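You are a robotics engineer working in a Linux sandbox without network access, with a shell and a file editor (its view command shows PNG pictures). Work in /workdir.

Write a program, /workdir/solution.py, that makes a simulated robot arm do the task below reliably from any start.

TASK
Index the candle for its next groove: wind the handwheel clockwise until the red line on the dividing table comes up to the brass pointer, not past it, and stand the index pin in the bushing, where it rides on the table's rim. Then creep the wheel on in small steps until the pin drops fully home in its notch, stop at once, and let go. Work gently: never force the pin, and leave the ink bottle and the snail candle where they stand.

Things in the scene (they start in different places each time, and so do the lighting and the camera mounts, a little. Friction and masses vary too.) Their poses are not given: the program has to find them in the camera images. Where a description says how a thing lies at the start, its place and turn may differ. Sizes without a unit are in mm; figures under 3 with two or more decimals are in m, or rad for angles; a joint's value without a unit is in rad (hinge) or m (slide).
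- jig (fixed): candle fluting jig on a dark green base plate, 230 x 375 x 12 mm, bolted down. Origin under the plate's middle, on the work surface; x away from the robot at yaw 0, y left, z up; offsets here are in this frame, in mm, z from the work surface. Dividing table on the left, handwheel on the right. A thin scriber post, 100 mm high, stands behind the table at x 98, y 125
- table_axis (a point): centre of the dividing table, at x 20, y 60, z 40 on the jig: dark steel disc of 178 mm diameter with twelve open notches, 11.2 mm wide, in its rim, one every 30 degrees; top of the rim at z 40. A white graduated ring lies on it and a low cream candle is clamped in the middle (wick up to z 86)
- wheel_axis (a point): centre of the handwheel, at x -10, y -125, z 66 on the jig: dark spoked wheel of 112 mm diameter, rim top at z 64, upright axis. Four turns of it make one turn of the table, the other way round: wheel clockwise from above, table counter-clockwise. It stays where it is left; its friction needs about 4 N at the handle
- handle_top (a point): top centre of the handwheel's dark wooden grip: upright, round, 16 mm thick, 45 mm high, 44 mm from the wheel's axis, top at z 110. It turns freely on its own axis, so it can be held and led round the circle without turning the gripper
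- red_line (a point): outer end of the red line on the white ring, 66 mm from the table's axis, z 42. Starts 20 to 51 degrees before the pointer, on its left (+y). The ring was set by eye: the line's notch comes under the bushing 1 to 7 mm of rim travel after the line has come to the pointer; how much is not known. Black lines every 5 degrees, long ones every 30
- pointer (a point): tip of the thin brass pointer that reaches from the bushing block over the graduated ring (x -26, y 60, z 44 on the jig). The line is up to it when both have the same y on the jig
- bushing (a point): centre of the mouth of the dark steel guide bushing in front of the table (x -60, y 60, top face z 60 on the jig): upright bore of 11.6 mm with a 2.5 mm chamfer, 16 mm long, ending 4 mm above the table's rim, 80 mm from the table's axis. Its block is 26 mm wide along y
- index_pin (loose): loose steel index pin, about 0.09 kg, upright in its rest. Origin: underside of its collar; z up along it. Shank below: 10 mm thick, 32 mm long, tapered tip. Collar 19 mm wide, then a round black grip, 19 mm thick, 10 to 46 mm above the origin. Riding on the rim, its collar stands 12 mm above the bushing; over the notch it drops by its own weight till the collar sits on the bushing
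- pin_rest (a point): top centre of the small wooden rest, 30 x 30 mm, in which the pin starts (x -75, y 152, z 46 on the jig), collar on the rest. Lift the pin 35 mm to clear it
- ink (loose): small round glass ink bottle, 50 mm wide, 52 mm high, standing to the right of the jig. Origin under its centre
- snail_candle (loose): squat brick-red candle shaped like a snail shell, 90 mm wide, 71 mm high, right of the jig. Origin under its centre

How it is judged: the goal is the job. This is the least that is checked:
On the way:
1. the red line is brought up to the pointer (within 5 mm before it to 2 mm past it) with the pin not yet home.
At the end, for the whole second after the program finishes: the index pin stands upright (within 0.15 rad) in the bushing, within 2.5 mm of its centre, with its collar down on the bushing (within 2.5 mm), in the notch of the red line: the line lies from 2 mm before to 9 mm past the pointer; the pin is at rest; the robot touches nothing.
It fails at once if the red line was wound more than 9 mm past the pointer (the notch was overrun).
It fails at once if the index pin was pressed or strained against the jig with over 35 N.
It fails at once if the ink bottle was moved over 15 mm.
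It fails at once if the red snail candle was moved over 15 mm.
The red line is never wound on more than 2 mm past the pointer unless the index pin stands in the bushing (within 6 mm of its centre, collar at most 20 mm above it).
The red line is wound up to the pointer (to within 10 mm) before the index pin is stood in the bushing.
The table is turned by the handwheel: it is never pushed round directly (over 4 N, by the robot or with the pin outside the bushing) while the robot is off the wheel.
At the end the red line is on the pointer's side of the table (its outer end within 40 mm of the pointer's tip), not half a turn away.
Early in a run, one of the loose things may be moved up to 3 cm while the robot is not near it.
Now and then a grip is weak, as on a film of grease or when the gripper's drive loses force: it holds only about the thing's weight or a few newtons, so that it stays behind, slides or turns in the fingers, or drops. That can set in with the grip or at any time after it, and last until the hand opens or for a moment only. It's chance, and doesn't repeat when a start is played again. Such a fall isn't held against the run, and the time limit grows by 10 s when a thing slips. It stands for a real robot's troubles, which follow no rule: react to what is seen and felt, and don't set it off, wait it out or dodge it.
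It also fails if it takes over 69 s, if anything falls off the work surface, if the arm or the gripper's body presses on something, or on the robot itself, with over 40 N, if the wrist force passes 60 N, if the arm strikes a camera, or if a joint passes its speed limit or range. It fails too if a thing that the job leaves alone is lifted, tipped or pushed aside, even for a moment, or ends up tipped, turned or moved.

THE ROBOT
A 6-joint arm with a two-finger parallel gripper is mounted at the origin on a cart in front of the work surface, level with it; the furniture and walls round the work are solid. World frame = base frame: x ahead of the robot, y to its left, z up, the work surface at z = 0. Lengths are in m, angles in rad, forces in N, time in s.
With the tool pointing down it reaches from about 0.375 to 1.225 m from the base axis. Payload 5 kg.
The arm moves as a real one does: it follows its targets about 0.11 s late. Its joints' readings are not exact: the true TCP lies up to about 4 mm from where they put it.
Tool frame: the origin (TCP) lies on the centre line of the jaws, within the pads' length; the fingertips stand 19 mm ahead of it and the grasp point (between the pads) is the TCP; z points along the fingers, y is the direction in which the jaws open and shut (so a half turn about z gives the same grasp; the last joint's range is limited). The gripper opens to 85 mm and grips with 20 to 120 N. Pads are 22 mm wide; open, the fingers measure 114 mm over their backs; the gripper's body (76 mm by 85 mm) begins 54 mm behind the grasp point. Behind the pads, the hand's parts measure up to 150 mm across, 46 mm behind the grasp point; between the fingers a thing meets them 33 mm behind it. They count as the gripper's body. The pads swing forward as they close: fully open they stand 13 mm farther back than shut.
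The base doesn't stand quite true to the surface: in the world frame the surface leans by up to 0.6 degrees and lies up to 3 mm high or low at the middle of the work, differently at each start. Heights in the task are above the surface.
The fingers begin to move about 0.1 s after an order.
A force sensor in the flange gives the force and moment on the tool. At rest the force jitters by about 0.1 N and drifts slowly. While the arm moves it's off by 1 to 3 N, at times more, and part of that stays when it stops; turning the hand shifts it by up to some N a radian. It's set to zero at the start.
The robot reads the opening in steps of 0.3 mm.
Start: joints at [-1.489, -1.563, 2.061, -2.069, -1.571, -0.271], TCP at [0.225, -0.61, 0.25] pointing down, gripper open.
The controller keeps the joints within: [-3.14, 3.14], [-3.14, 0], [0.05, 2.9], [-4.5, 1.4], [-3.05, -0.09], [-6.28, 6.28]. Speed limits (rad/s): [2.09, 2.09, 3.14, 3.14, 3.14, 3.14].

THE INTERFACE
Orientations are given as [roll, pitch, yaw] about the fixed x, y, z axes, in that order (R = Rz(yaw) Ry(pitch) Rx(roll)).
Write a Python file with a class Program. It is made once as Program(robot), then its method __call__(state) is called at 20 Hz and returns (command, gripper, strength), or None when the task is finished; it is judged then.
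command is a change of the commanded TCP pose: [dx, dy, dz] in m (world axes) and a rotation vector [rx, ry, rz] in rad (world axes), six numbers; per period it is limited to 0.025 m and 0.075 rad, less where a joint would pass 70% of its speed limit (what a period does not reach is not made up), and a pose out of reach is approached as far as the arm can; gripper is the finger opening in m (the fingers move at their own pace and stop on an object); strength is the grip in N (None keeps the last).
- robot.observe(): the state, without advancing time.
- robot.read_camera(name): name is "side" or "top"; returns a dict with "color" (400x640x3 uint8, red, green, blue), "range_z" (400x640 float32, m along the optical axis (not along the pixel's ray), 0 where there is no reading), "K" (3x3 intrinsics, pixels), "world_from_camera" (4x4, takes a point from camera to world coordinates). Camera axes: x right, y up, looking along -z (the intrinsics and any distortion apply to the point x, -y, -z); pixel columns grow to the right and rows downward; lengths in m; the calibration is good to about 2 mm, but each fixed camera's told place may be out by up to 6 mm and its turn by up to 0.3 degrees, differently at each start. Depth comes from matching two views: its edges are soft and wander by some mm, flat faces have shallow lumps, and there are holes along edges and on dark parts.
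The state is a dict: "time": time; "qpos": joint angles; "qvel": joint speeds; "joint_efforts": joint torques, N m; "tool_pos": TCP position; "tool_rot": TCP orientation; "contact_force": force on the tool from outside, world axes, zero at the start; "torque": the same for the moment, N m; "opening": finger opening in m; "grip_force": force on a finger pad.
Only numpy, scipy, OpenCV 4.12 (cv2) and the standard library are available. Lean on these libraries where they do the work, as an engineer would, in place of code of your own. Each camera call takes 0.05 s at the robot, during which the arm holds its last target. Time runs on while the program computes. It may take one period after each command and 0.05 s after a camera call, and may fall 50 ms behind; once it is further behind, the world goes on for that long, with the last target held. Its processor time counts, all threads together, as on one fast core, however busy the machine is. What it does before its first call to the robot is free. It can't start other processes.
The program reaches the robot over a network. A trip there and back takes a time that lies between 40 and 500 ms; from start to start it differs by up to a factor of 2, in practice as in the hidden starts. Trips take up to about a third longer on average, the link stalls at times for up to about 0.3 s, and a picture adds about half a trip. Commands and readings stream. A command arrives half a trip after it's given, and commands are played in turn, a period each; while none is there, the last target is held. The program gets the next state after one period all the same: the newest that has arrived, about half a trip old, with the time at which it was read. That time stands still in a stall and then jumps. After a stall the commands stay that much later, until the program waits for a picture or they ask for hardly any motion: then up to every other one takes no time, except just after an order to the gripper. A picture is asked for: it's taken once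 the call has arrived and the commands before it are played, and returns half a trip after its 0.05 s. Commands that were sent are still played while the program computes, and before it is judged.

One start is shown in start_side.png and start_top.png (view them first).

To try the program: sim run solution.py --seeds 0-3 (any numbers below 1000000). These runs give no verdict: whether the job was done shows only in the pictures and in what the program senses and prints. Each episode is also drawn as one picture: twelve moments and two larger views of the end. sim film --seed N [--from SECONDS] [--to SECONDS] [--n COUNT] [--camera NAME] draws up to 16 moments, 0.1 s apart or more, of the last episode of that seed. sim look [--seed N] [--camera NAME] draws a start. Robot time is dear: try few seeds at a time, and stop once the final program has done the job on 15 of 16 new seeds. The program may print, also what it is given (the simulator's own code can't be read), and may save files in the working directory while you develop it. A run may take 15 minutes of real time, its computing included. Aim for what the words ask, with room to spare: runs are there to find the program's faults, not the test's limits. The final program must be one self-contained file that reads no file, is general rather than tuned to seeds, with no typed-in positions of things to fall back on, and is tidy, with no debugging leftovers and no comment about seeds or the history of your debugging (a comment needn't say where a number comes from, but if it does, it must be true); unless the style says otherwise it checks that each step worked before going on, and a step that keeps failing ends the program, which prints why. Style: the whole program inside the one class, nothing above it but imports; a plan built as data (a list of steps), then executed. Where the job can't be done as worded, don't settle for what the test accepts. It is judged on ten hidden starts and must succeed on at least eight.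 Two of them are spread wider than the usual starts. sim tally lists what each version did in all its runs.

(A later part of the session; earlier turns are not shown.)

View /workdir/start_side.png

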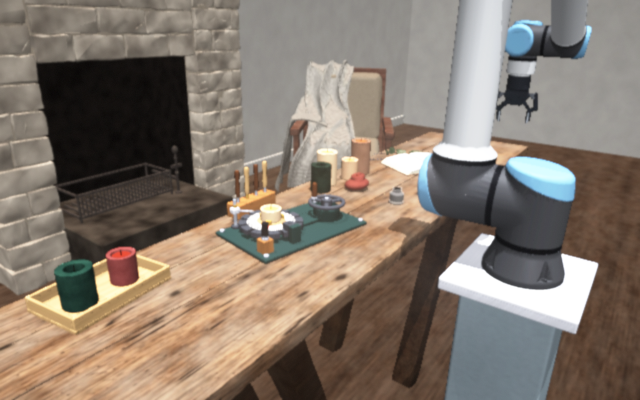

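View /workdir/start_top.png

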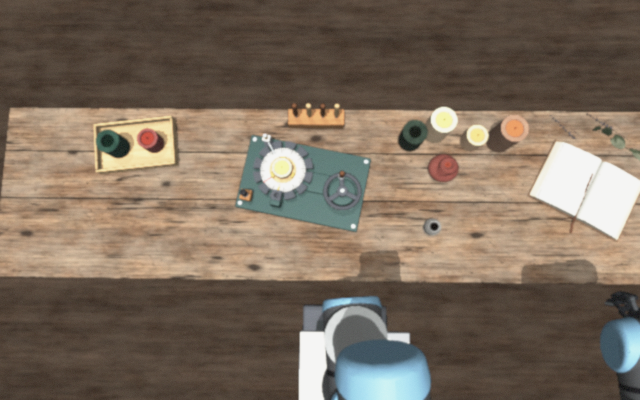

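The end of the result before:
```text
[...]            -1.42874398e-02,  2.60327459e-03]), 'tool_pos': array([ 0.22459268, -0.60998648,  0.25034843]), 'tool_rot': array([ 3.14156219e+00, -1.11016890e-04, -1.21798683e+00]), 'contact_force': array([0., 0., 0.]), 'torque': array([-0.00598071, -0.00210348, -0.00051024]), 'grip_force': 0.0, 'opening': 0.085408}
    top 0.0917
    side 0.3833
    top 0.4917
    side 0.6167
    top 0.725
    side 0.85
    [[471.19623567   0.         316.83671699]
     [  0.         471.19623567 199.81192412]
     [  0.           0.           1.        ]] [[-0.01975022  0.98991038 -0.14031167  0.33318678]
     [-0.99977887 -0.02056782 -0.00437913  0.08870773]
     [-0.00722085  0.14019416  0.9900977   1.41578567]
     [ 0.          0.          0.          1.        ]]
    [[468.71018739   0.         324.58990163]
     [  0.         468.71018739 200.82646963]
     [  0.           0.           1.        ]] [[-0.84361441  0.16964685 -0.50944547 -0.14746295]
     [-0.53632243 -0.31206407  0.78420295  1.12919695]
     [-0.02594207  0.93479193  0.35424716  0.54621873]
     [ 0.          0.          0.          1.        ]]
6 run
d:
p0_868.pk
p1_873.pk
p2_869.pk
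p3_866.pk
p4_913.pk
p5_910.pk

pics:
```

```bash
cd /workdir; cat > v.py <<'E'
import pickle,glob,cv2,numpy as np
fs=sorted(glob.glob('d/p*.pk'))
T=[];S=[];D=[]
for f in fs:
    o=pickle.load(open(f,'rb'))
    t=o['top'][0]; 
    T.append(cv2.resize(t['color'][100:260,200:420,::-1],None,fx=3,fy=3,interpolation=cv2.INTER_CUBIC))
    S.append(cv2.resize(o['side'][0]['color'][150:290,190:410,::-1],None,fx=3,fy=3,interpolation=cv2.INTER_CUBIC))
    K=t['K'];W=t['world_from_camera'];z=t['range_z'];v,u=np.mgrid[:400,:640]
    P=np.stack([(u-K[0,2])/K[0,0]*z,-(v-K[1,2])/K[1,1]*z,-z],-1)@W[:3,:3].T+W[:3,3]
    h=cv2.applyColorMap(np.clip((P[...,2]+.01)/.13*255,0,255).astype(np.uint8),cv2.COLORMAP_TURBO);h[z==0]=0
    D.append(cv2.resize(h[100:260,200:420],None,fx=3,fy=3,interpolation=cv2.INTER_NEAREST))
    print(np.std(o['top'][0]['color'].astype(float)-o['top'][1]['color']), np.median(abs(z-o['top'][1]['range_z'])))
for n,L in (('T',T),('S',S),('D',D)):
    cv2.imwrite('pics/%s.png'%n,np.vstack([np.hstack(L[:3]),np.hstack(L[3:6])]))
E
python3 v.py
```

View /workdir/pics/T.png

View /workdir/pics/S.png

View /workdir/pics/D.png

```text
2.263465606091833 0.004465282
2.3255276758892895 0.0045313835
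2.341366761384959 0.004598677
2.253288955107011 0.004493177
2.377885076989645 0.0046764016
2.396407549306457 0.0045591593
```

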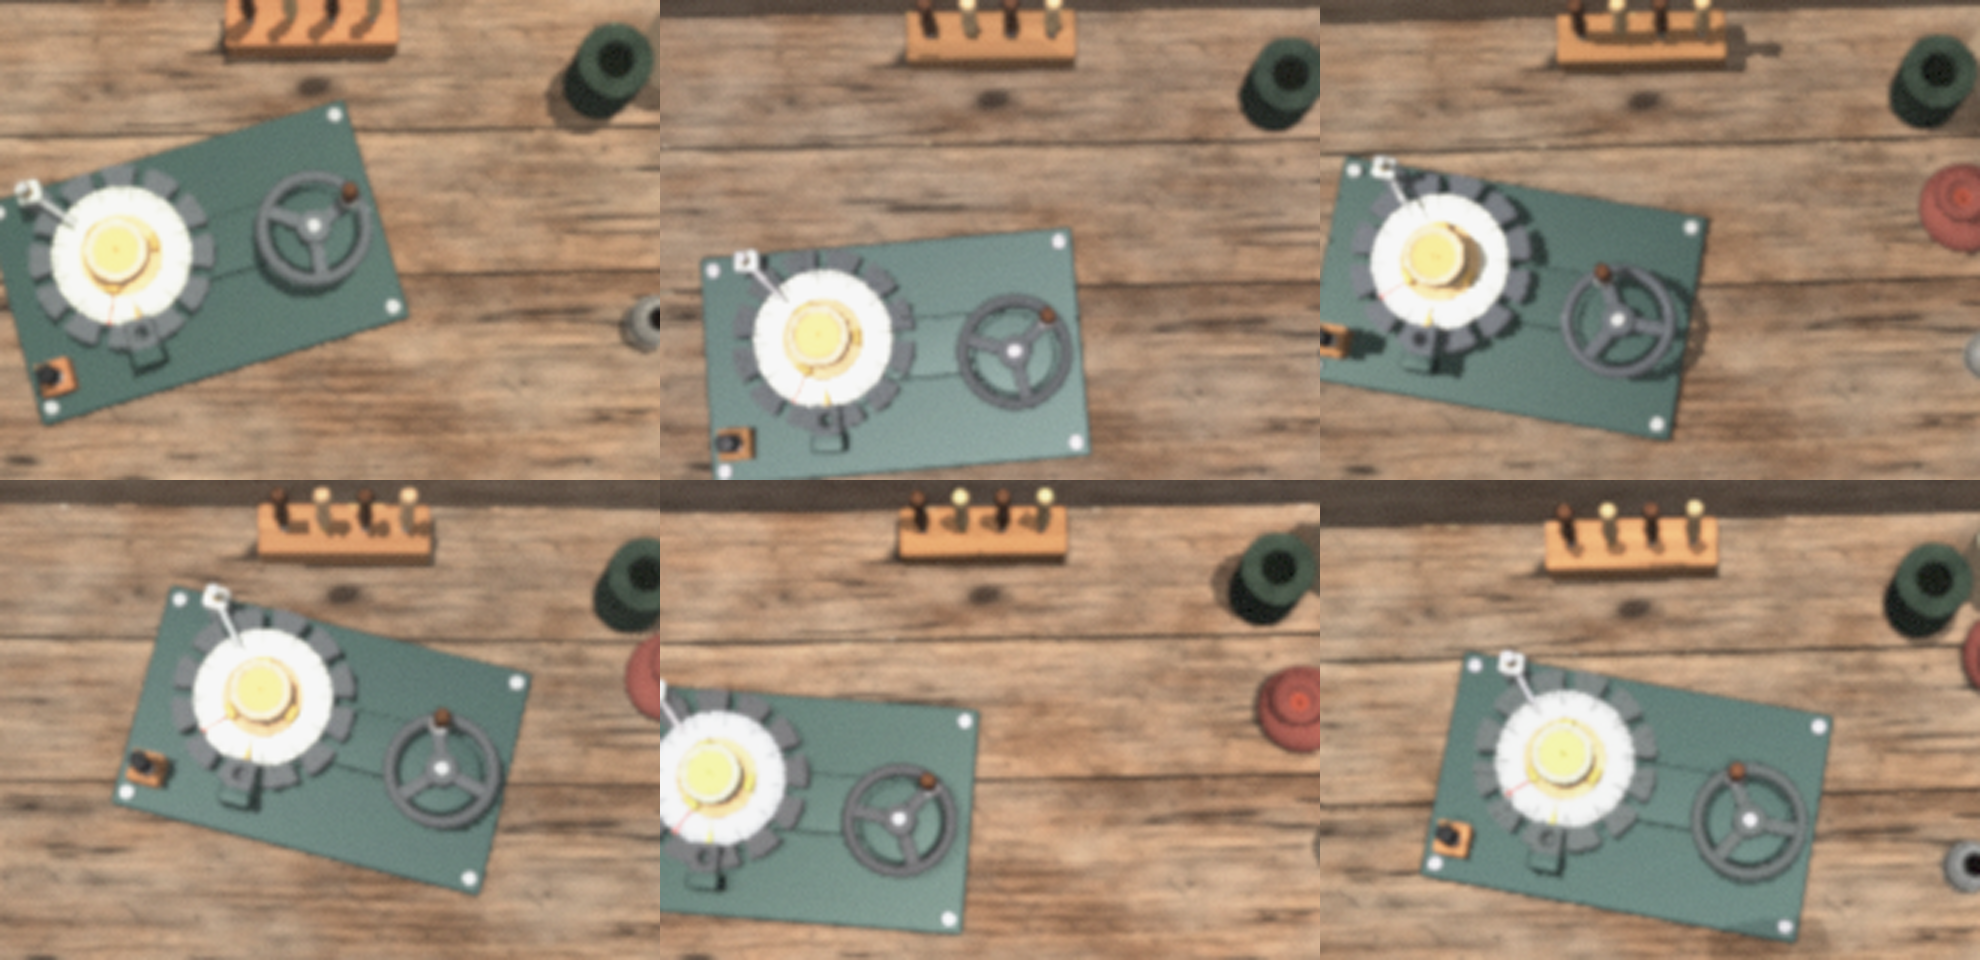

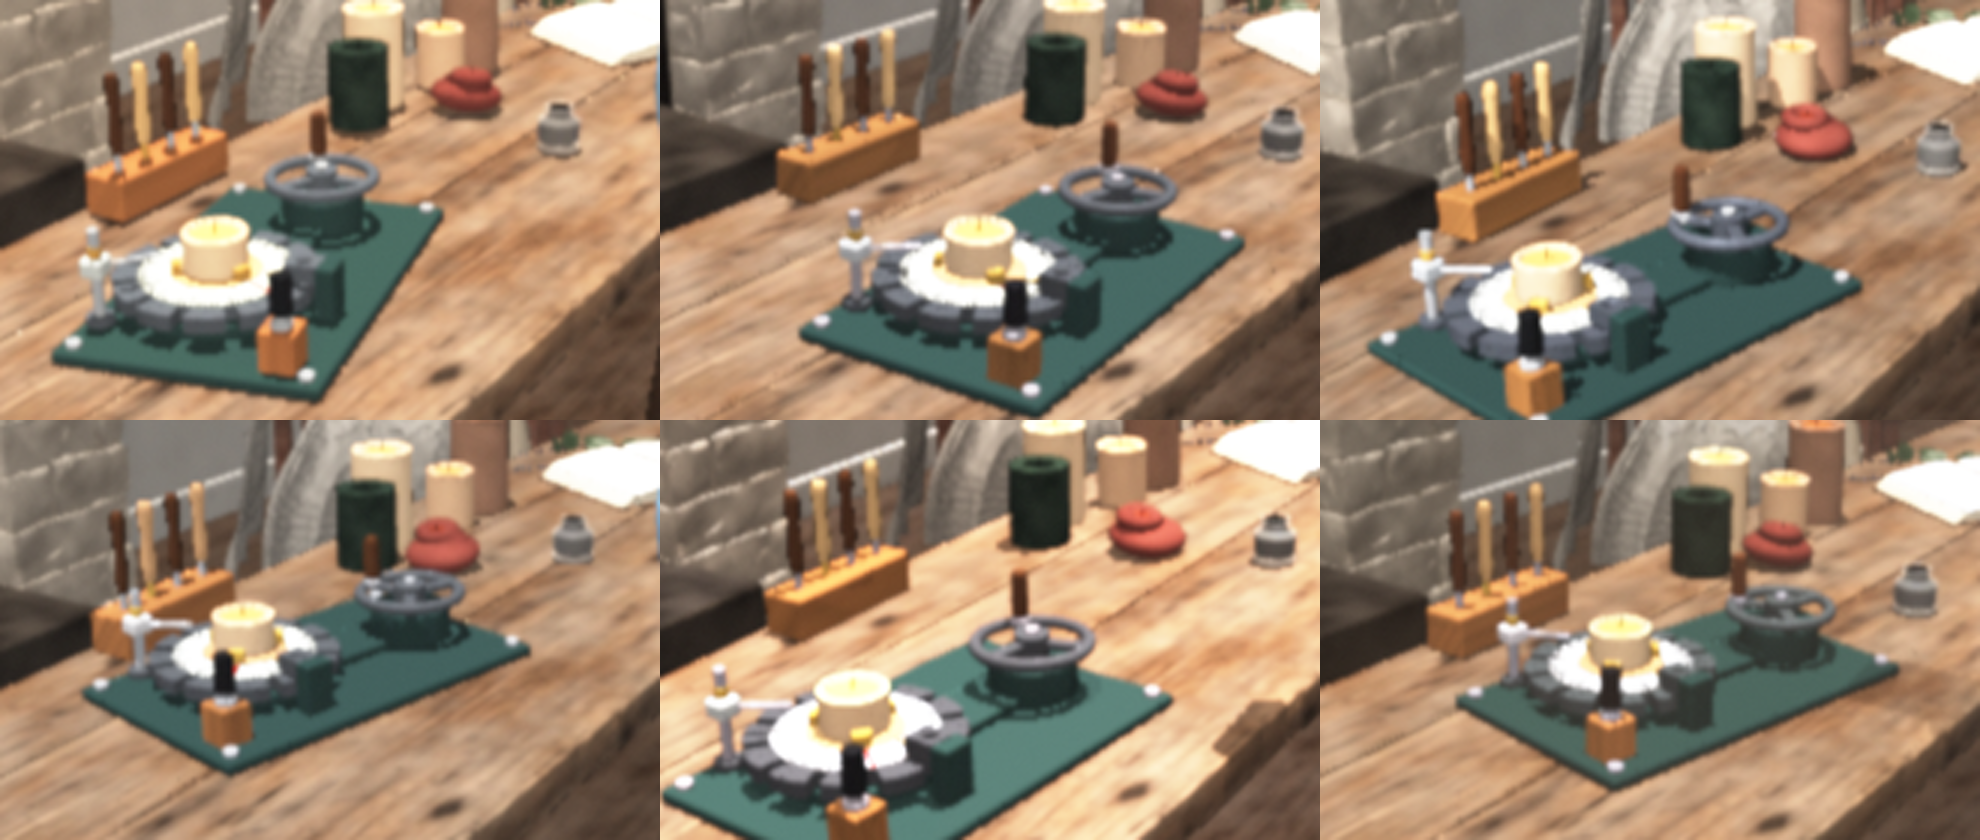

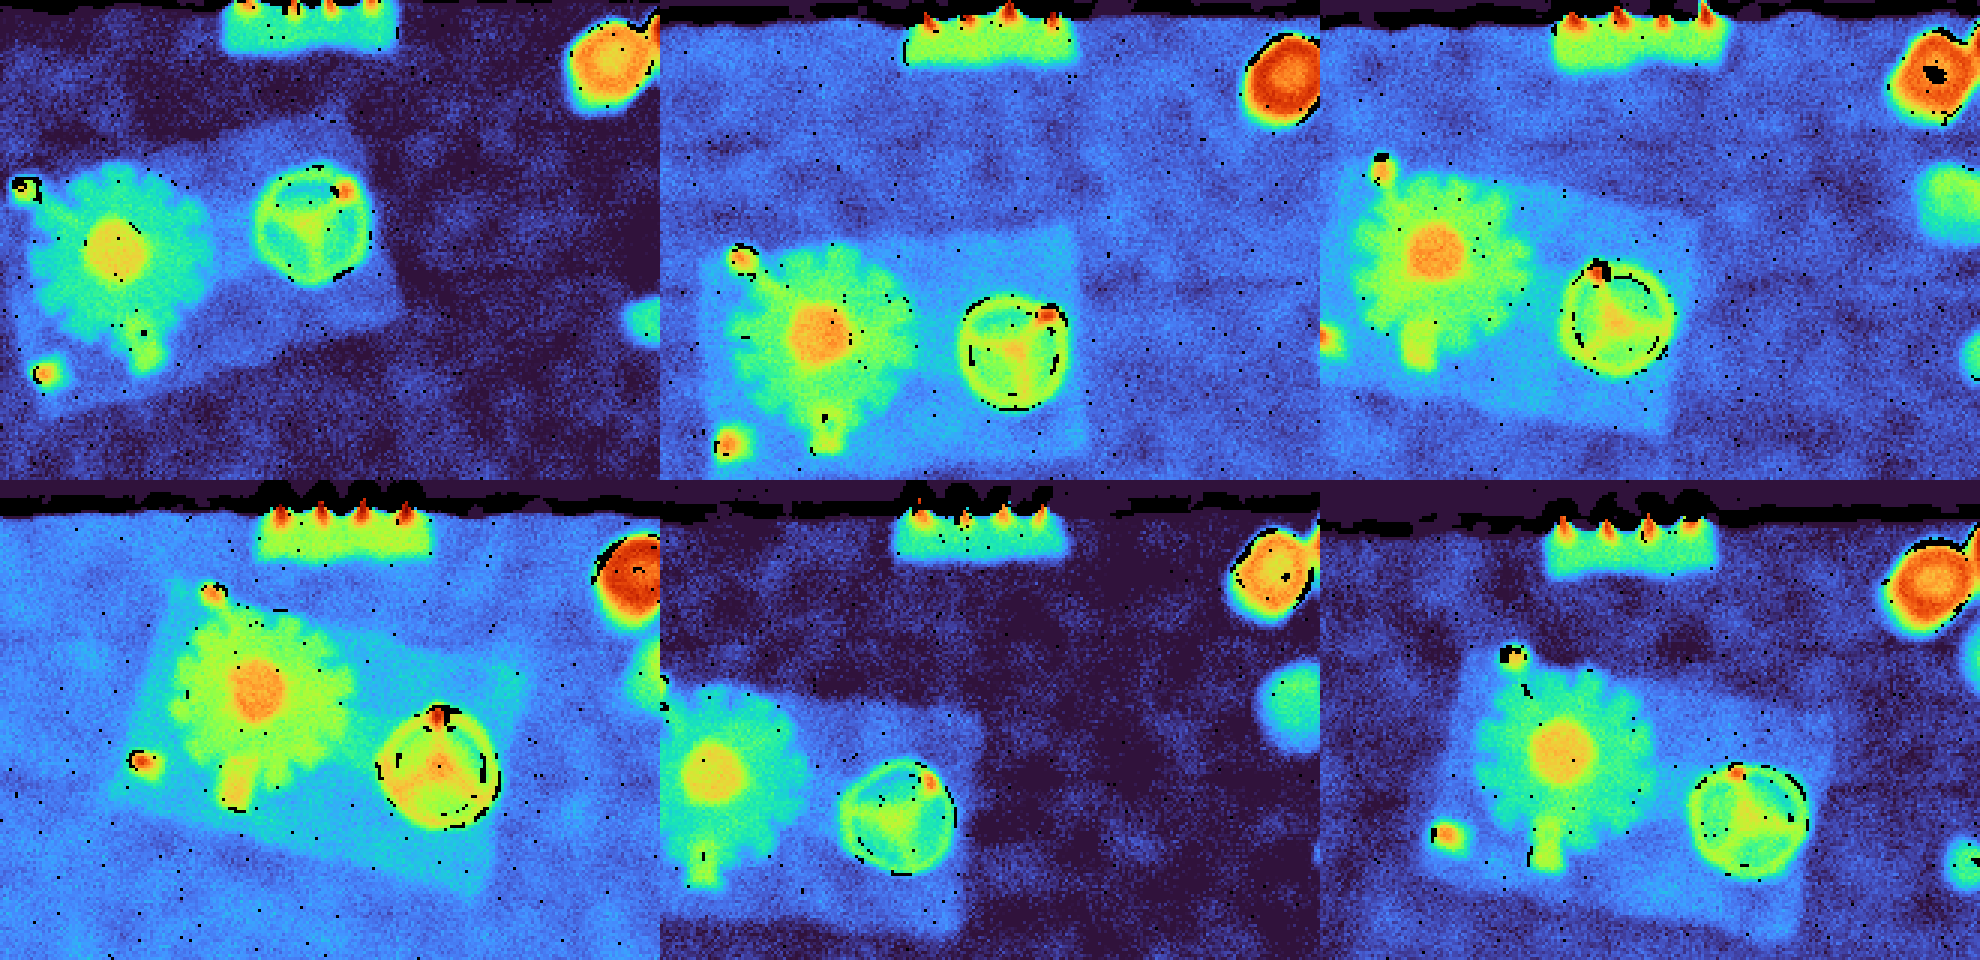

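```bash
cd /workdir; sim look --seed 1; sim look --seed 1 --camera foo; cat > v2.py <<'E'
import pickle,glob,cv2,numpy as np
fs=sorted(glob.glob('d/p*.pk'))
T=[];S=[]
cs=[(240,185),(254,213),(240,187),(287,172),(217,198),(281,193)]
for f,(u,v) in zip(fs,cs):
    o=pickle.load(open(f,'rb'))
    print(o['top'][0].keys())
    im=np.mean([t['color'] for t in o['top']],0).astype(np.uint8)
    T.append(cv2.resize(im[v-35:v+45,u-40:u+40,::-1],None,fx=8,fy=8,interpolation=cv2.INTER_NEAREST))
cv2.imwrite('pics/T.png',np.vstack([np.hstack(T[:3]),np.hstack(T[3:6])]))
E
python3 v2.py; ls pics
```

View /workdir/pics/T.png

```text
picture: /workdir/pics/look_1.png
dict_keys(['color', 'range_z', 'K', 'world_from_camera'])
dict_keys(['color', 'range_z', 'K', 'world_from_camera'])
dict_keys(['color', 'range_z', 'K', 'world_from_camera'])
dict_keys(['color', 'range_z', 'K', 'world_from_camera'])
dict_keys(['color', 'range_z', 'K', 'world_from_camera'])
dict_keys(['color', 'range_z', 'K', 'world_from_camera'])
D.png
S.png
T.png
look_1.png
refused: cameras: side, top
```

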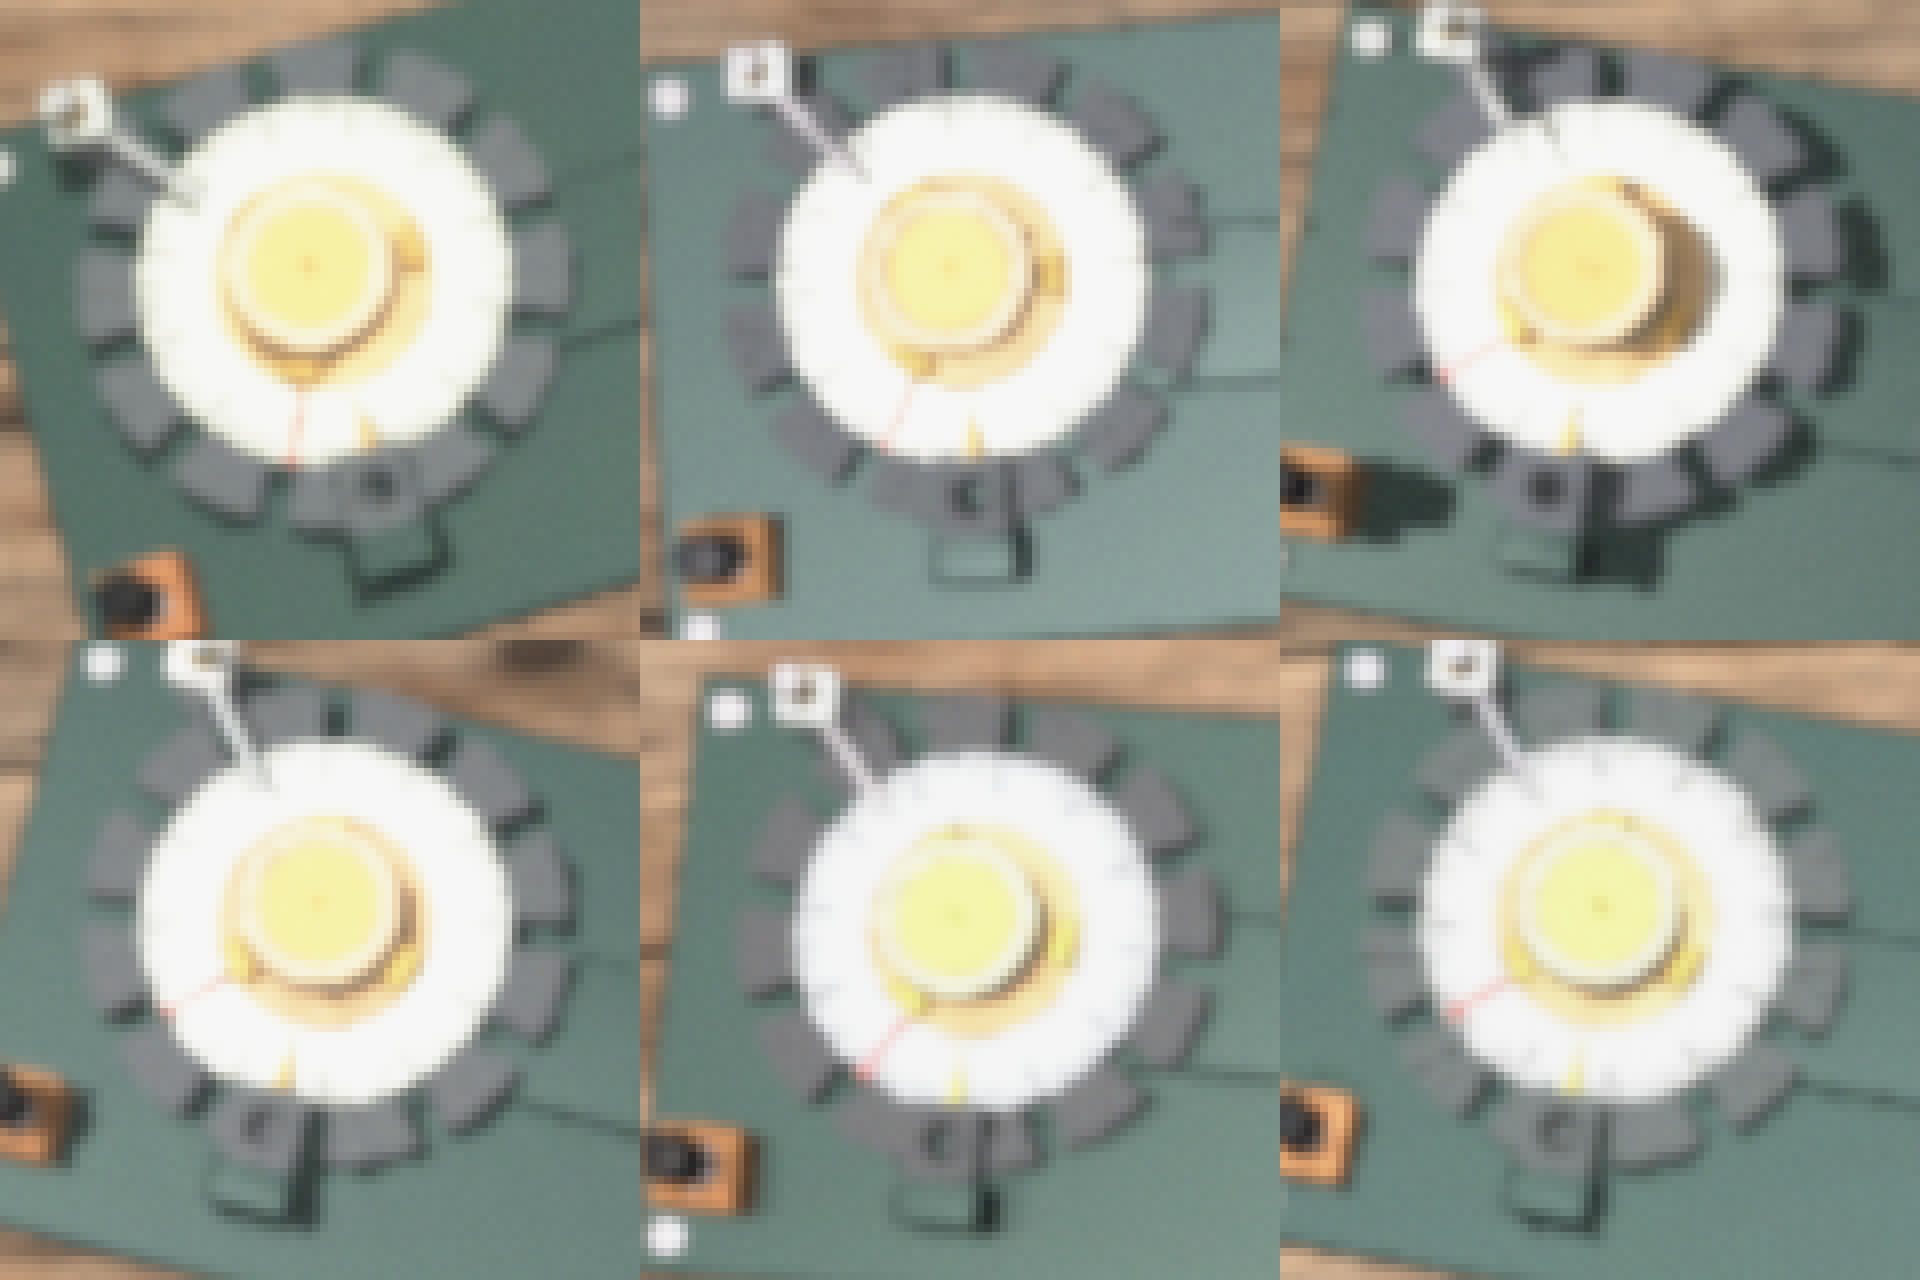

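View /workdir/pics/look_1.png

```bash
cd /workdir; cat > fit0.py <<'E'
import pickle,glob,cv2,numpy as np
from scipy import ndimage as ni
from scipy.optimize import least_squares
from scipy.spatial.transform import Rotation as Ro
fs=sorted(glob.glob('d/p*.pk'))
def back(c,uv,z):
    K=c['K'];W=c['world_from_camera'];uv=np.array(uv,float)
    d=np.stack([(uv[...,0]-K[0,2])/K[0,0],-(uv[...,1]-K[1,2])/K[1,1],-np.ones(uv.shape[:-1])],-1)@W[:3,:3].T
    return W[:3,3]+d*((z-W[2,3])/d[...,2])[...,None]
def proj(c,P):
    K=c['K'];W=c['world_from_camera'];q=(P-W[:3,3])@W[:3,:3]
    return np.stack([K[0,2]+K[0,0]*q[...,0]/-q[...,2],K[1,2]+K[1,1]*q[...,1]/q[...,2]],-1)
for f in fs:
    o=pickle.load(open(f,'rb'));c=o['top'][0]
    im=np.mean([t['color'] for t in o['top']],0).astype(np.float32)
    w=im.min(2)
    m=cv2.morphologyEx((w>190).astype(np.uint8),cv2.MORPH_CLOSE,np.ones((3,3)))
    th=cv2.morphologyEx(w,cv2.MORPH_TOPHAT,cv2.getStructuringElement(cv2.MORPH_ELLIPSE,(9,9)))
    g=ni.gaussian_filter(th,1)
    pk=np.argwhere((g==ni.maximum_filter(g,7))&(g>45))
    out=[]
    for v,u in pk:
        if not(180<u<400 and 120<v<290):continue
        p=th[v-4:v+5,u-4:u+5];p=np.clip(p-0.3*p.max(),0,None);cv,cu=ni.center_of_mass(p)
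        out.append((u-4+cu,v-4+cv,g[v,u]))
    out=np.array(out);P=back(c,out[:,:2],.014)
    print(f);print(np.c_[out,P[:,:2]*1000].round(1))
    # table plane from depth
    for n in ('top','side'):
        c=o[n][0];z=np.mean([t['range_z'] for t in o[n]],0);ok=np.all([t['range_z']>0 for t in o[n]],0)
        K=c['K'];W=c['world_from_camera'];v,u=np.mgrid[:400,:640]
        Q=np.stack([(u-K[0,2])/K[0,0]*z,-(v-K[1,2])/K[1,1]*z,-z],-1)@W[:3,:3].T+W[:3,3]
        Q=Q[ok&(abs(Q[...,2])<.025)&(abs(Q[...,0]-.55)<.2)&(abs(Q[...,1]-.2)<.7)]
        A=np.c_[np.ones(len(Q)),Q[:,0]-.6,Q[:,1]-.2]
        r=least_squares(lambda p:A@p-Q[:,2],[0,0,0],loss='cauchy',f_scale=.003)
        print(n,(r.x*1000).round(1))
E
python3 fit0.py
```

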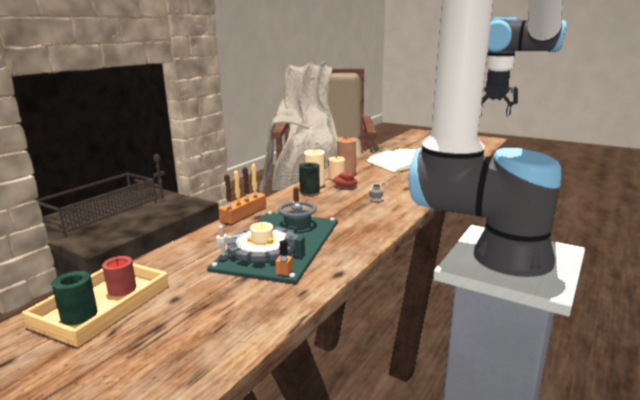

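```text
d/p0_868.pk
[[304.9 122.8  49.4 738.5 124.6]
 [311.1 137.8 106.8 692.5 106.9]
 [211.7 163.8  91.6 619.4 402.2]
 [198.8 170.4 102.3 600.3 440.1]
 [304.2 174.6  86.3 582.1 129.2]
 [289.2 183.2  46.2 557.3 173.8]
 [306.8 190.9  51.3 533.6 122.3]
 [330.6 201.7 107.1 500.3  53.1]
 [216.8 235.4 112.7 407.9 386.6]]
top [-6.4 -7.3  4.3]
side [-0.9 -7.9 -3.4]
d/p1_873.pk
[[311.6 126.6  49.  745.7 111.2]
 [332.4 180.   92.3 580.1  50.7]
 [227.6 186.7  88.  563.8 365.5]
 [229.4 187.4  95.3 561.8 360.1]
 [217.2 189.8  99.  555.1 396.5]
 [317.7 216.5  95.8 470.7  96.2]
 [338.2 247.   83.3 379.7  36.8]
 [221.1 256.8 105.4 355.3 382.2]]
top [ 5.1  5.4 -1.1]
side [ 5.6  9.4 -3.6]
d/p2_869.pk
[[210.8 156.3 104.5 669.5 418.5]
 [219.9 156.2 105.7 668.9 390.6]
 [323.2 175.3 111.1 599.6  77.4]
 [258.2 187.   73.1 570.  274.9]
 [312.7 197.   47.  534.4 110.9]
 [298.7 206.1  95.3 508.2 153.7]
 [314.2 209.7  46.3 495.8 107.5]
 [246.1 213.2  47.5 491.6 312.1]
 [197.3 221.1 107.1 472.1 458.9]
 [311.8 240.9 114.6 402.8 117.3]]
top [5.2 4.1 9.5]
side [ 2.1  8.9 10.3]
d/p3_866.pk
[[315.  131.5  50.7 750.2 117. ]
 [259.4 139.3 106.3 725.6 284.4]
 [270.3 139.   99.9 726.9 251.7]
 [371.8 167.1 116.3 641.  -53.1]
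 [345.3 183.2  59.1 592.2  26.2]
 [346.7 195.6  94.3 554.9  22.1]
 [241.7 203.5 116.1 530.6 333.3]
 [360.9 203.7  48.6 530.8 -19.6]
 [356.  232.3 113.5 446.1  -4.3]]
top [11.4  1.   6.4]
side [-6.9 -2.1  7.2]
d/p4_913.pk
[[308.8 131.7  52.7 743.3 115.4]
 [196.3 168.6  87.9 635.1 459.3]
 [187.7 171.3 111.3 627.4 485.4]
 [198.3 170.3 101.7 630.  453.2]
 [301.2 179.9 108.4 593.6 141. ]
 [279.2 212.4 104.  496.1 208.4]
 [186.1 228.1  49.2 454.6 486.8]
 [295.8 245.9  97.6 395.1 159.8]]
top [-7.3 -1.5  8.7]
side [ 0.9 -0.1  9.7]
d/p5_910.pk
[[306.1 136.3  53.  738.5 114.2]
 [262.8 160.2  88.4 669.6 245.2]
 [251.2 161.3 112.9 667.4 279.8]
 [264.3 162.2  81.7 663.6 240.8]
 [365.8 181.7 113.8 595.  -58.4]
 [342.9 212.8 101.4 504.8  13.2]
 [237.9 227.2 115.6 472.3 321.5]
 [354.6 248.5 103.3 399.6 -16.8]]
top [-2.5 -6.3 -1. ]
side [-3.3 -8.9  0.7]
```

```bash
cd /workdir; cat > vis.py <<'E'
import cv2
import numpy as np
from scipy import ndimage
from scipy.optimize import least_squares
from scipy.spatial.transform import Rotation


class V:
    TABLE = np.array([0.020, 0.060, 0.042])
    WHEEL = np.array([-0.010, -0.125, 0.066])
    BOLTS = np.array([[x, y, 0.015] for x in (-0.100, 0.100) for y in (-0.1725, 0.1725)])
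    CRANK = 0.044

    @staticmethod
    def pose(turn, place):
        T = np.eye(4)
        T[:3, :3] = Rotation.from_rotvec(turn).as_matrix()
        T[:3, 3] = place
        return T

    @staticmethod
    def project(K, camera, points):
        q = (points - camera[:3, 3]) @ camera[:3, :3]
        return np.stack([K[0, 2] - K[0, 0] * q[..., 0] / q[..., 2],
                         K[1, 2] + K[1, 1] * q[..., 1] / q[..., 2]], -1)

    @staticmethod
    def sample(image, pixels):
        grid = pixels.astype(np.float32)
        return cv2.remap(image, grid[..., 0], grid[..., 1], cv2.INTER_LINEAR, borderMode=cv2.BORDER_REPLICATE)

    @staticmethod
    def circle(centre, radii, angles, z=None):
        r, a = np.meshgrid(radii, angles, indexing="ij")
        return centre + np.stack([r * np.cos(a), r * np.sin(a), 0 * r], -1)

    @staticmethod
    def spots(image):
        kernel = cv2.getStructuringElement(cv2.MORPH_ELLIPSE, (9, 9))
        return cv2.morphologyEx(image.min(2), cv2.MORPH_TOPHAT, kernel)

    @staticmethod
    def centroid(spots, pixel):
        for _ in range(3):
            patch = cv2.getRectSubPix(spots, (7, 7), tuple(map(float, pixel)))
            if patch.max() < 35:
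                return np.full(2, np.nan)
            pixel = pixel + np.array(ndimage.center_of_mass(np.maximum(patch - 0.4 * patch.max(), 0)))[::-1] - 3
        return pixel

    def rough_jig(self, shot):
        cell = 0.003
        x, y = np.meshgrid(np.arange(0.25, 1.0, cell), np.arange(-0.6, 0.8, cell), indexing="ij")
        grid = np.stack([x, y, np.full_like(x, self.TABLE[2])], -1)
        K, camera = shot["K"], shot["world_from_camera"]
        white = self.sample(shot["color"], self.project(K, camera, grid)).min(2)
        r = cell * np.hypot(*np.mgrid[-30:31, -30:31])
        ring, rim = (r > 0.044) & (r < 0.064), (r > 0.072) & (r < 0.087)
        match = cv2.filter2D(white, -1, (ring / ring.sum() - rim / rim.sum()).astype(np.float32))
        peaks = np.argwhere(match == cv2.dilate(match, np.ones((21, 21))))
        peaks = peaks[np.argsort(-match[tuple(peaks.T)])[:4]]
        spots = cv2.GaussianBlur(self.spots(shot["color"]), (0, 0), 1.5)
        turns = Rotation.from_euler("z", np.radians(np.arange(-180, 180, 0.5))[:, None])
        marks = np.einsum("aij,mj->ami", turns.as_matrix(), np.vstack([self.BOLTS, self.WHEEL]) - self.TABLE)
        found = []
        for peak in map(tuple, peaks):
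            score = self.sample(spots, self.project(K, camera, grid[peak] + marks)).mean(1)
            turn = turns[int(score.argmax())]
            found.append((score.max() * match[peak], self.pose(turn.as_rotvec(), grid[peak] - turn.apply(self.TABLE))))
        print([round(f[0]) for f in found])
        return max(found, key=lambda f: f[0])[1]

    def mark_pixels(self, shot, jig, marks):
        spots = self.spots(shot["color"])
        guess = self.project(shot["K"], shot["world_from_camera"], marks @ jig[:3, :3].T + jig[:3, 3])
        shifts = np.mgrid[-9:10, -9:10].reshape(2, -1).T
        seen = self.sample(cv2.GaussianBlur(spots, (0, 0), 1.0), guess + shifts[:, None])
        shift = shifts[np.sqrt(np.maximum(seen, 0)).sum(1).argmax()]
        return np.array([self.centroid(spots, p + shift) for p in guess])

    def survey(self, shots):
        rough = self.rough_jig(shots["top"])
        marks = np.vstack([self.BOLTS, self.WHEEL + [0, 0, HUB]])
        pixels = {n: self.mark_pixels(s, rough, marks) for n, s in shots.items()}
        pixels['side'][4] = np.nan
        spread = np.r_[0.005, 0.005, 1, 1, 1, 0.002, np.tile([0.002] * 3 + [0.003] * 3, 2)]

        def unpack(p):
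            jig = rough @ self.pose(p[:3], p[3:6])
            return jig, {n: np.linalg.inv(jig) @ s["world_from_camera"] @ self.pose(q[:3], q[3:])
                         for (n, s), q in zip(shots.items(), p[6:].reshape(2, 6))}

        def misses(p):
            cameras = unpack(p)[1]
            return np.array([self.project(shots[n]["K"], cameras[n], marks) - pixels[n] for n in shots])

        def residuals(p):
            miss = np.nan_to_num(misses(p)).ravel() / 0.25
            return np.r_[miss / (1 + (miss / 3) ** 2) ** 0.35, p / spread]

        fit = least_squares(residuals, np.zeros(18), x_scale=np.minimum(spread, 0.01), ftol=1e-4).x
        self.jig, self.cameras = unpack(fit)
        print(misses(fit).round(2).reshape(2,-1), (fit*1000).round(1), sep='\n')
        self.K = {n: s["K"] for n, s in shots.items()}

    def view(self, name, image, points):
        return self.sample(image, self.project(self.K[name], self.cameras[name], points))
HUB=0.004
if __name__=='__main__':
    import pickle,glob,time
    np.set_printoptions(suppress=True,linewidth=200)
    rows=[]
    for f in sorted(glob.glob('d/p*.pk')):
        o=pickle.load(open(f,'rb'))
        shots={n:dict(o[n][0],color=np.mean([t['color'] for t in o[n]],0).astype(np.float32)) for n in o}
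        v=V();t=time.process_time();v.survey(shots);print(time.process_time()-t, v.jig[:3,3],np.degrees(np.arctan2(v.jig[1,0],v.jig[0,0])))
        im=shots['top']['color']
        a=np.radians(np.arange(110,200,.25));r=np.arange(.036,.074,.001)
        p=v.view('top',im,v.circle(v.TABLE,r,a))
        red=p[...,0]-p[...,1]; yel=p[...,1]-p[...,2]
        # ring edge
        aa=np.radians(np.arange(0,360,5.));rr=np.arange(.06,.078,.0002)
        e=v.view('top',im,v.circle(v.TABLE,rr,aa)).min(2); ed=rr[np.argmin(np.gradient(ndimage.gaussian_filter1d(e,5,axis=0),axis=0),0)]
        q=least_squares(lambda q:q[0]+q[1]*np.cos(aa)+q[2]*np.sin(aa)-ed*1000,[68,0,0],loss='cauchy',f_scale=.3).x
        print('ring',q.round(2),'pointer',np.degrees(a[240+ndimage.gaussian_filter1d(yel[16:28].mean(0),4)[240:].argmax()]))
        for lo,hi in((8,16),(16,24),(24,32)):
            pr=ndimage.gaussian_filter1d(red[lo:hi].mean(0),4);print(np.degrees(a[pr.argmax()]).round(2),pr.max().round(1),end=' | ')
        print()
        g=lambda x:cv2.cvtColor(np.clip(x*4+60,0,255).astype(np.uint8),cv2.COLOR_GRAY2BGR)
        w=v.view('top',im,v.circle(v.WHEEL+[0,0,.044],np.arange(.025,.063,.001),np.radians(np.arange(-180,180,1.))))
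        rows.append(cv2.resize(np.hstack([p[...,::-1].astype(np.uint8),g(red),w[...,::-1].astype(np.uint8)]),None,fx=1.7,fy=4))
    cv2.imwrite('pics/T.png',np.vstack(rows))
E
python3 vis.py
```

View /workdir/pics/T.png

```text
[7355, 983, 913, 499]
[[-0.15  0.16  0.01  0.11 -0.11  0.02  0.08 -0.05  1.61 -0.28]
 [ 0.07  0.06  0.13  0.21 -0.08 -0.11 -0.15 -0.16   nan   nan]]
[  0.4   6.2   0.1  -1.1 -10.1   0.2   0.4  -1.5  -0.    2.7   1.   -0.4  -0.2   0.7  -1.   -0.6  -1.2   2.6]
0.08740947999999982 [0.55140097 0.24176927 0.00020604] 15.504966882477355
ring [66.92 -0.17  4.64] pointer 175.25000000000003
148.75 10.9 | 150.25 14.2 | 150.5 15.9 | 
[7603, 1486, 968, 509]
[[-0.2   0.11  0.   -0.04 -0.18  0.13  0.09 -0.12  1.64 -0.07]
 [-0.15 -0.11  0.08 -0.1  -0.02  0.18  0.07  0.08   nan   nan]]
[-4.  -6.6 -1.7 -1.3  0.1  1.4 -0.3  1.5 -1.4 -2.2 -0.3 -1.5 -1.1  0.4  1.2  1.2 -0.8 -2.3]
0.08148488000000009 [0.46695489 0.22079693 0.00136009] 3.905256352898177
ring [67.58  0.06  4.31] pointer 175.75
146.75 8.7 | 148.0 8.5 | 177.0 14.3 | 
[9767, 1368, 591, 393]
[[-0.34 -0.08  0.25 -0.01 -0.38 -0.14  0.06  0.09  1.45  0.16]
 [-0.18 -0.52 -0.06  0.1   1.19  0.25  0.03 -0.04   nan   nan]]
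[ 4.5 -3.4  1.4 -2.   0.3  1.2 -0.3  0.6  0.7 -1.5 -0.8 -4.   0.9 -1.3  0.7  0.7  1.7 -0.9]
0.07533083000000018 [0.53457417 0.2699122  0.00122538] -11.422486629417117
ring [67.59  0.18  3.36] pointer 176.75
128.75 7.9 | 177.5 8.7 | 129.5 14.2 | 
[7979, 1248, 634, 505]
[[-0.25 -0.24  0.22  0.09 -0.31 -0.24  0.04  0.09  1.59  0.39]
 [-0.2  -0.33 -0.11  0.12  0.72  0.3   0.01 -0.17   nan   nan]]
[-1.1 -0.3  1.8 -5.8 -4.5  0.6 -1.2  0.5  1.3 -0.6 -2.4 -3.9  1.7 -0.5 -0.4 -1.3  3.3 -0.5]
0.09217802999999991 [0.58140318 0.14166701 0.00057904] -13.89541174807781
ring [67.66  0.01  4.17] pointer 176.25
130.5 14.9 | 177.25 9.1 | 132.0 11.2 | 
[8834, 1224, 1103, 578]
[[-0.17  0.07  0.05  0.06 -0.11 -0.14  0.02 -0.1   1.68  0.1 ]
 [ 0.14 -0.01 -0.21  0.06 -0.31 -3.67  0.4   0.08   nan   nan]]
[ 6.4  1.9 -0.1 -1.  -3.8  0.8  0.1  0.  -0.2  0.2 -0.2  0.1  0.2  0.   0.8 -0.2 -1.7 -0.6]
0.09215397999999997 [0.51093759 0.32253862 0.0007774 ] -5.507505974587976
ring [66.88 -0.41  4.31] pointer 175.0
143.25 19.6 | 143.75 16.7 | 144.5 29.5 | 
[6728, 1254, 1018, 1178]
[[-0.1  -0.19  0.07  0.14 -0.16 -0.29 -0.    0.    1.87  0.3 ]
 [ 0.04 -0.09 -0.12  0.08  0.24  0.19 -0.07 -0.17   nan   nan]]
[-4.   2.5  2.1  1.6 -6.2 -0.1  1.1 -0.   1.6  0.5  1.1 -0.8 -0.2 -1.8 -0.9  0.7  0.4  1.3]
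0.08230414999999991 [ 0.53623255  0.13102247 -0.00008564] -11.88226265099726
ring [66.86  0.11  4.49] pointer 175.25000000000003
128.5 19.8 | 129.0 19.9 | 129.5 30.9 |
```

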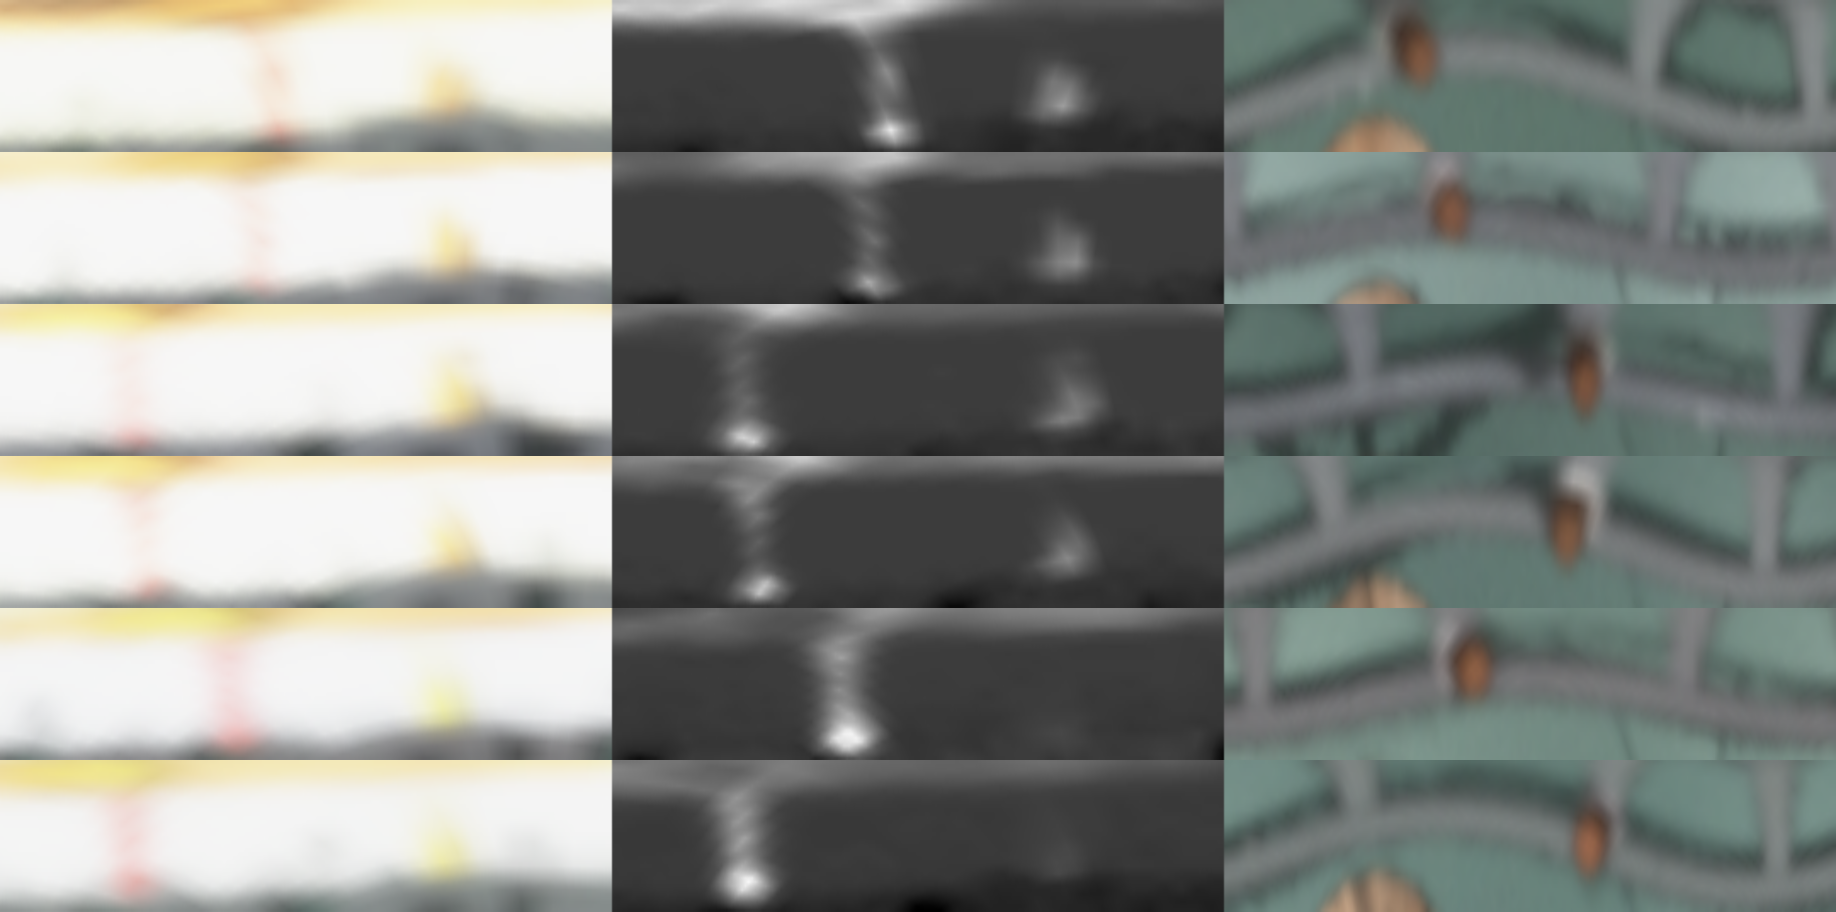

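```bash
cd /workdir; sed -i 's/(-0.1725, 0.1725)/(-0.177, 0.168)/' vis.py; cat >> vis.py <<'E'
    rows=[]
    for f in sorted(glob.glob('d/p*.pk')):
        o=pickle.load(open(f,'rb'))
        shots={n:dict(o[n][0],color=np.mean([t['color'] for t in o[n]],0).astype(np.float32)) for n in o}
        import io,contextlib
        with contextlib.redirect_stdout(io.StringIO()): v.survey(shots)
        c=np.array([-.075,.152,0]);eye=v.cameras['side'][:3,3];d=c-eye;s=np.array([d[1],-d[0],0]);s/=np.linalg.norm(s)
        zz,ss=np.meshgrid(np.arange(.12,.02,-.00025),np.arange(-.025,.025,.00025),indexing='ij')
        a=v.view('side',shots['side']['color'],c+ss[...,None]*s+zz[...,None]*[0,0,1])[...,::-1].astype(np.uint8).copy()
        for z in (46,56,92): cv2.line(a,(60,(120-z)*4),(140,(120-z)*4),(0,255,0))
        cv2.line(a,(100,0),(100,400),(0,255,0))
        xx,yy=np.meshgrid(np.arange(.025,-.025,-.00025),np.arange(.025,-.025,-.00025),indexing='ij')
        L=[a]
        for c in ([-.075,.152,.092],[-.06,.06,.06]):
            b=v.view('top',shots['top']['color'],np.stack([xx,yy,0*xx],-1)+c)[...,::-1].astype(np.uint8).copy();cv2.circle(b,(100,100),38,(0,255,0));L.append(b)
        rows.append(np.vstack(L))
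    cv2.imwrite('pics/S.png',np.hstack(rows))
E
python3 vis.py
```

View /workdir/pics/S.png

```text
[9335, 903, 1020, 520]
[[-0.1   0.05  0.04  0.07 -0.1  -0.08  0.09 -0.1   0.12  0.04]
 [ 0.07  0.04  0.15  0.17 -0.09 -0.06 -0.15 -0.14   nan   nan]]
[ 0.7  7.   0.5 -0.8 -5.7  0.3  0.6 -1.5 -0.2  2.5  0.8 -0.7 -0.2  0.9 -0.8 -0.7 -1.   2.4]
0.07370308000000003 [0.55048237 0.24611269 0.00029342] 15.526191036185985
ring [66.87 -0.09  0.34] pointer 179.5
154.0 11.3 | 154.5 13.3 | 154.0 21.4 | 
[8831, 1611, 731, 491]
[[-0.15  0.08  0.03 -0.05 -0.15  0.09  0.1  -0.14  0.11  0.02]
 [-0.15 -0.11  0.08 -0.11 -0.02  0.2   0.07  0.08   nan   nan]]
[-3.8 -6.4 -1.5 -1.2  4.6  1.4 -0.2  1.4 -1.4 -2.3 -0.4 -1.7 -1.1  0.4  1.2  1.2 -0.7 -2.4]
0.06848194000000007 [0.46671949 0.22522817 0.00141485] 3.9130177437516758
ring [67.69 -0.2   0.04] pointer 180.25
151.5 7.9 | 151.75 8.9 | 151.25 14.8 | 
[9217, 1194, 678, 410]
[[-0.23 -0.    0.3   0.03 -0.27 -0.09  0.12  0.1   0.03 -0.02]
 [-0.17 -0.44 -0.05  0.11  1.18  0.28  0.02 -0.08   nan   nan]]
[ 5.3 -4.1  1.3 -2.2  4.5  1.3 -0.5  0.4  0.8 -1.8 -0.6 -4.4  0.9 -1.4  0.5  1.   1.9 -0.9]
0.08253564000000013 [0.5351497  0.27401598 0.00134193] -11.4265917887626
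ring [67.67 -0.16 -0.75] pointer 181.0
132.0 7.8 | 132.0 9.3 | 132.0 23.2 | 
[9809, 1182, 578, 488]
[[-0.21 -0.15  0.22  0.13 -0.26 -0.15  0.08  0.1   0.12  0.1 ]
 [-0.2  -0.21 -0.11  0.11  0.65  0.19  0.   -0.16   nan   nan]]
[ 0.1 -0.1  1.7 -6.  -0.3  0.7 -1.4  0.4  1.4 -0.7 -2.3 -4.2  1.8 -0.7 -0.6 -1.1  3.3 -0.4]
0.08844114000000003 [0.58220624 0.14581824 0.00066338] -13.901679011834108
ring [67.69 -0.24 -0.13] pointer 180.5
134.0 11.2 | 181.75 9.3 | 134.5 20.1 | 
[9806, 1172, 1051, 581]
[[-0.16  0.11  0.05  0.08 -0.08 -0.11  0.03 -0.09  0.15  0.01]
 [ 0.15  0.   -0.2   0.06 -0.35 -3.7   0.42  0.06   nan   nan]]
[ 6.5  1.7 -0.3 -1.1  0.6  0.8  0.  -0.  -0.2  0.1 -0.1 -0.   0.1  0.   0.7 -0.1 -1.7 -0.6]
0.08109803999999987 [0.51128342 0.3269035  0.00080743] -5.5186355338497055
ring [66.86 -0.4  -0.2 ] pointer 179.25
147.75 18.6 | 147.5 18.7 | 148.0 36.0 | 
[9312, 1219, 951, 955]
[[-0.14 -0.12  0.05  0.17 -0.16 -0.22 -0.    0.03  0.28  0.1 ]
 [ 0.04 -0.08 -0.13  0.1   0.25  0.17 -0.07 -0.19   nan   nan]]
[-4.   2.   1.7  1.4 -1.8 -0.1  0.9 -0.   1.7  0.6  1.2 -0.7 -0.1 -1.9 -1.   0.7  0.3  1.5]
0.07960297999999999 [ 0.53697915  0.13539062 -0.00010497] -11.900828606970446
ring [66.95 -0.   -0.06] pointer 179.75000000000003
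132.0 19.9 | 131.75 21.4 | 132.0 32.2 |
```

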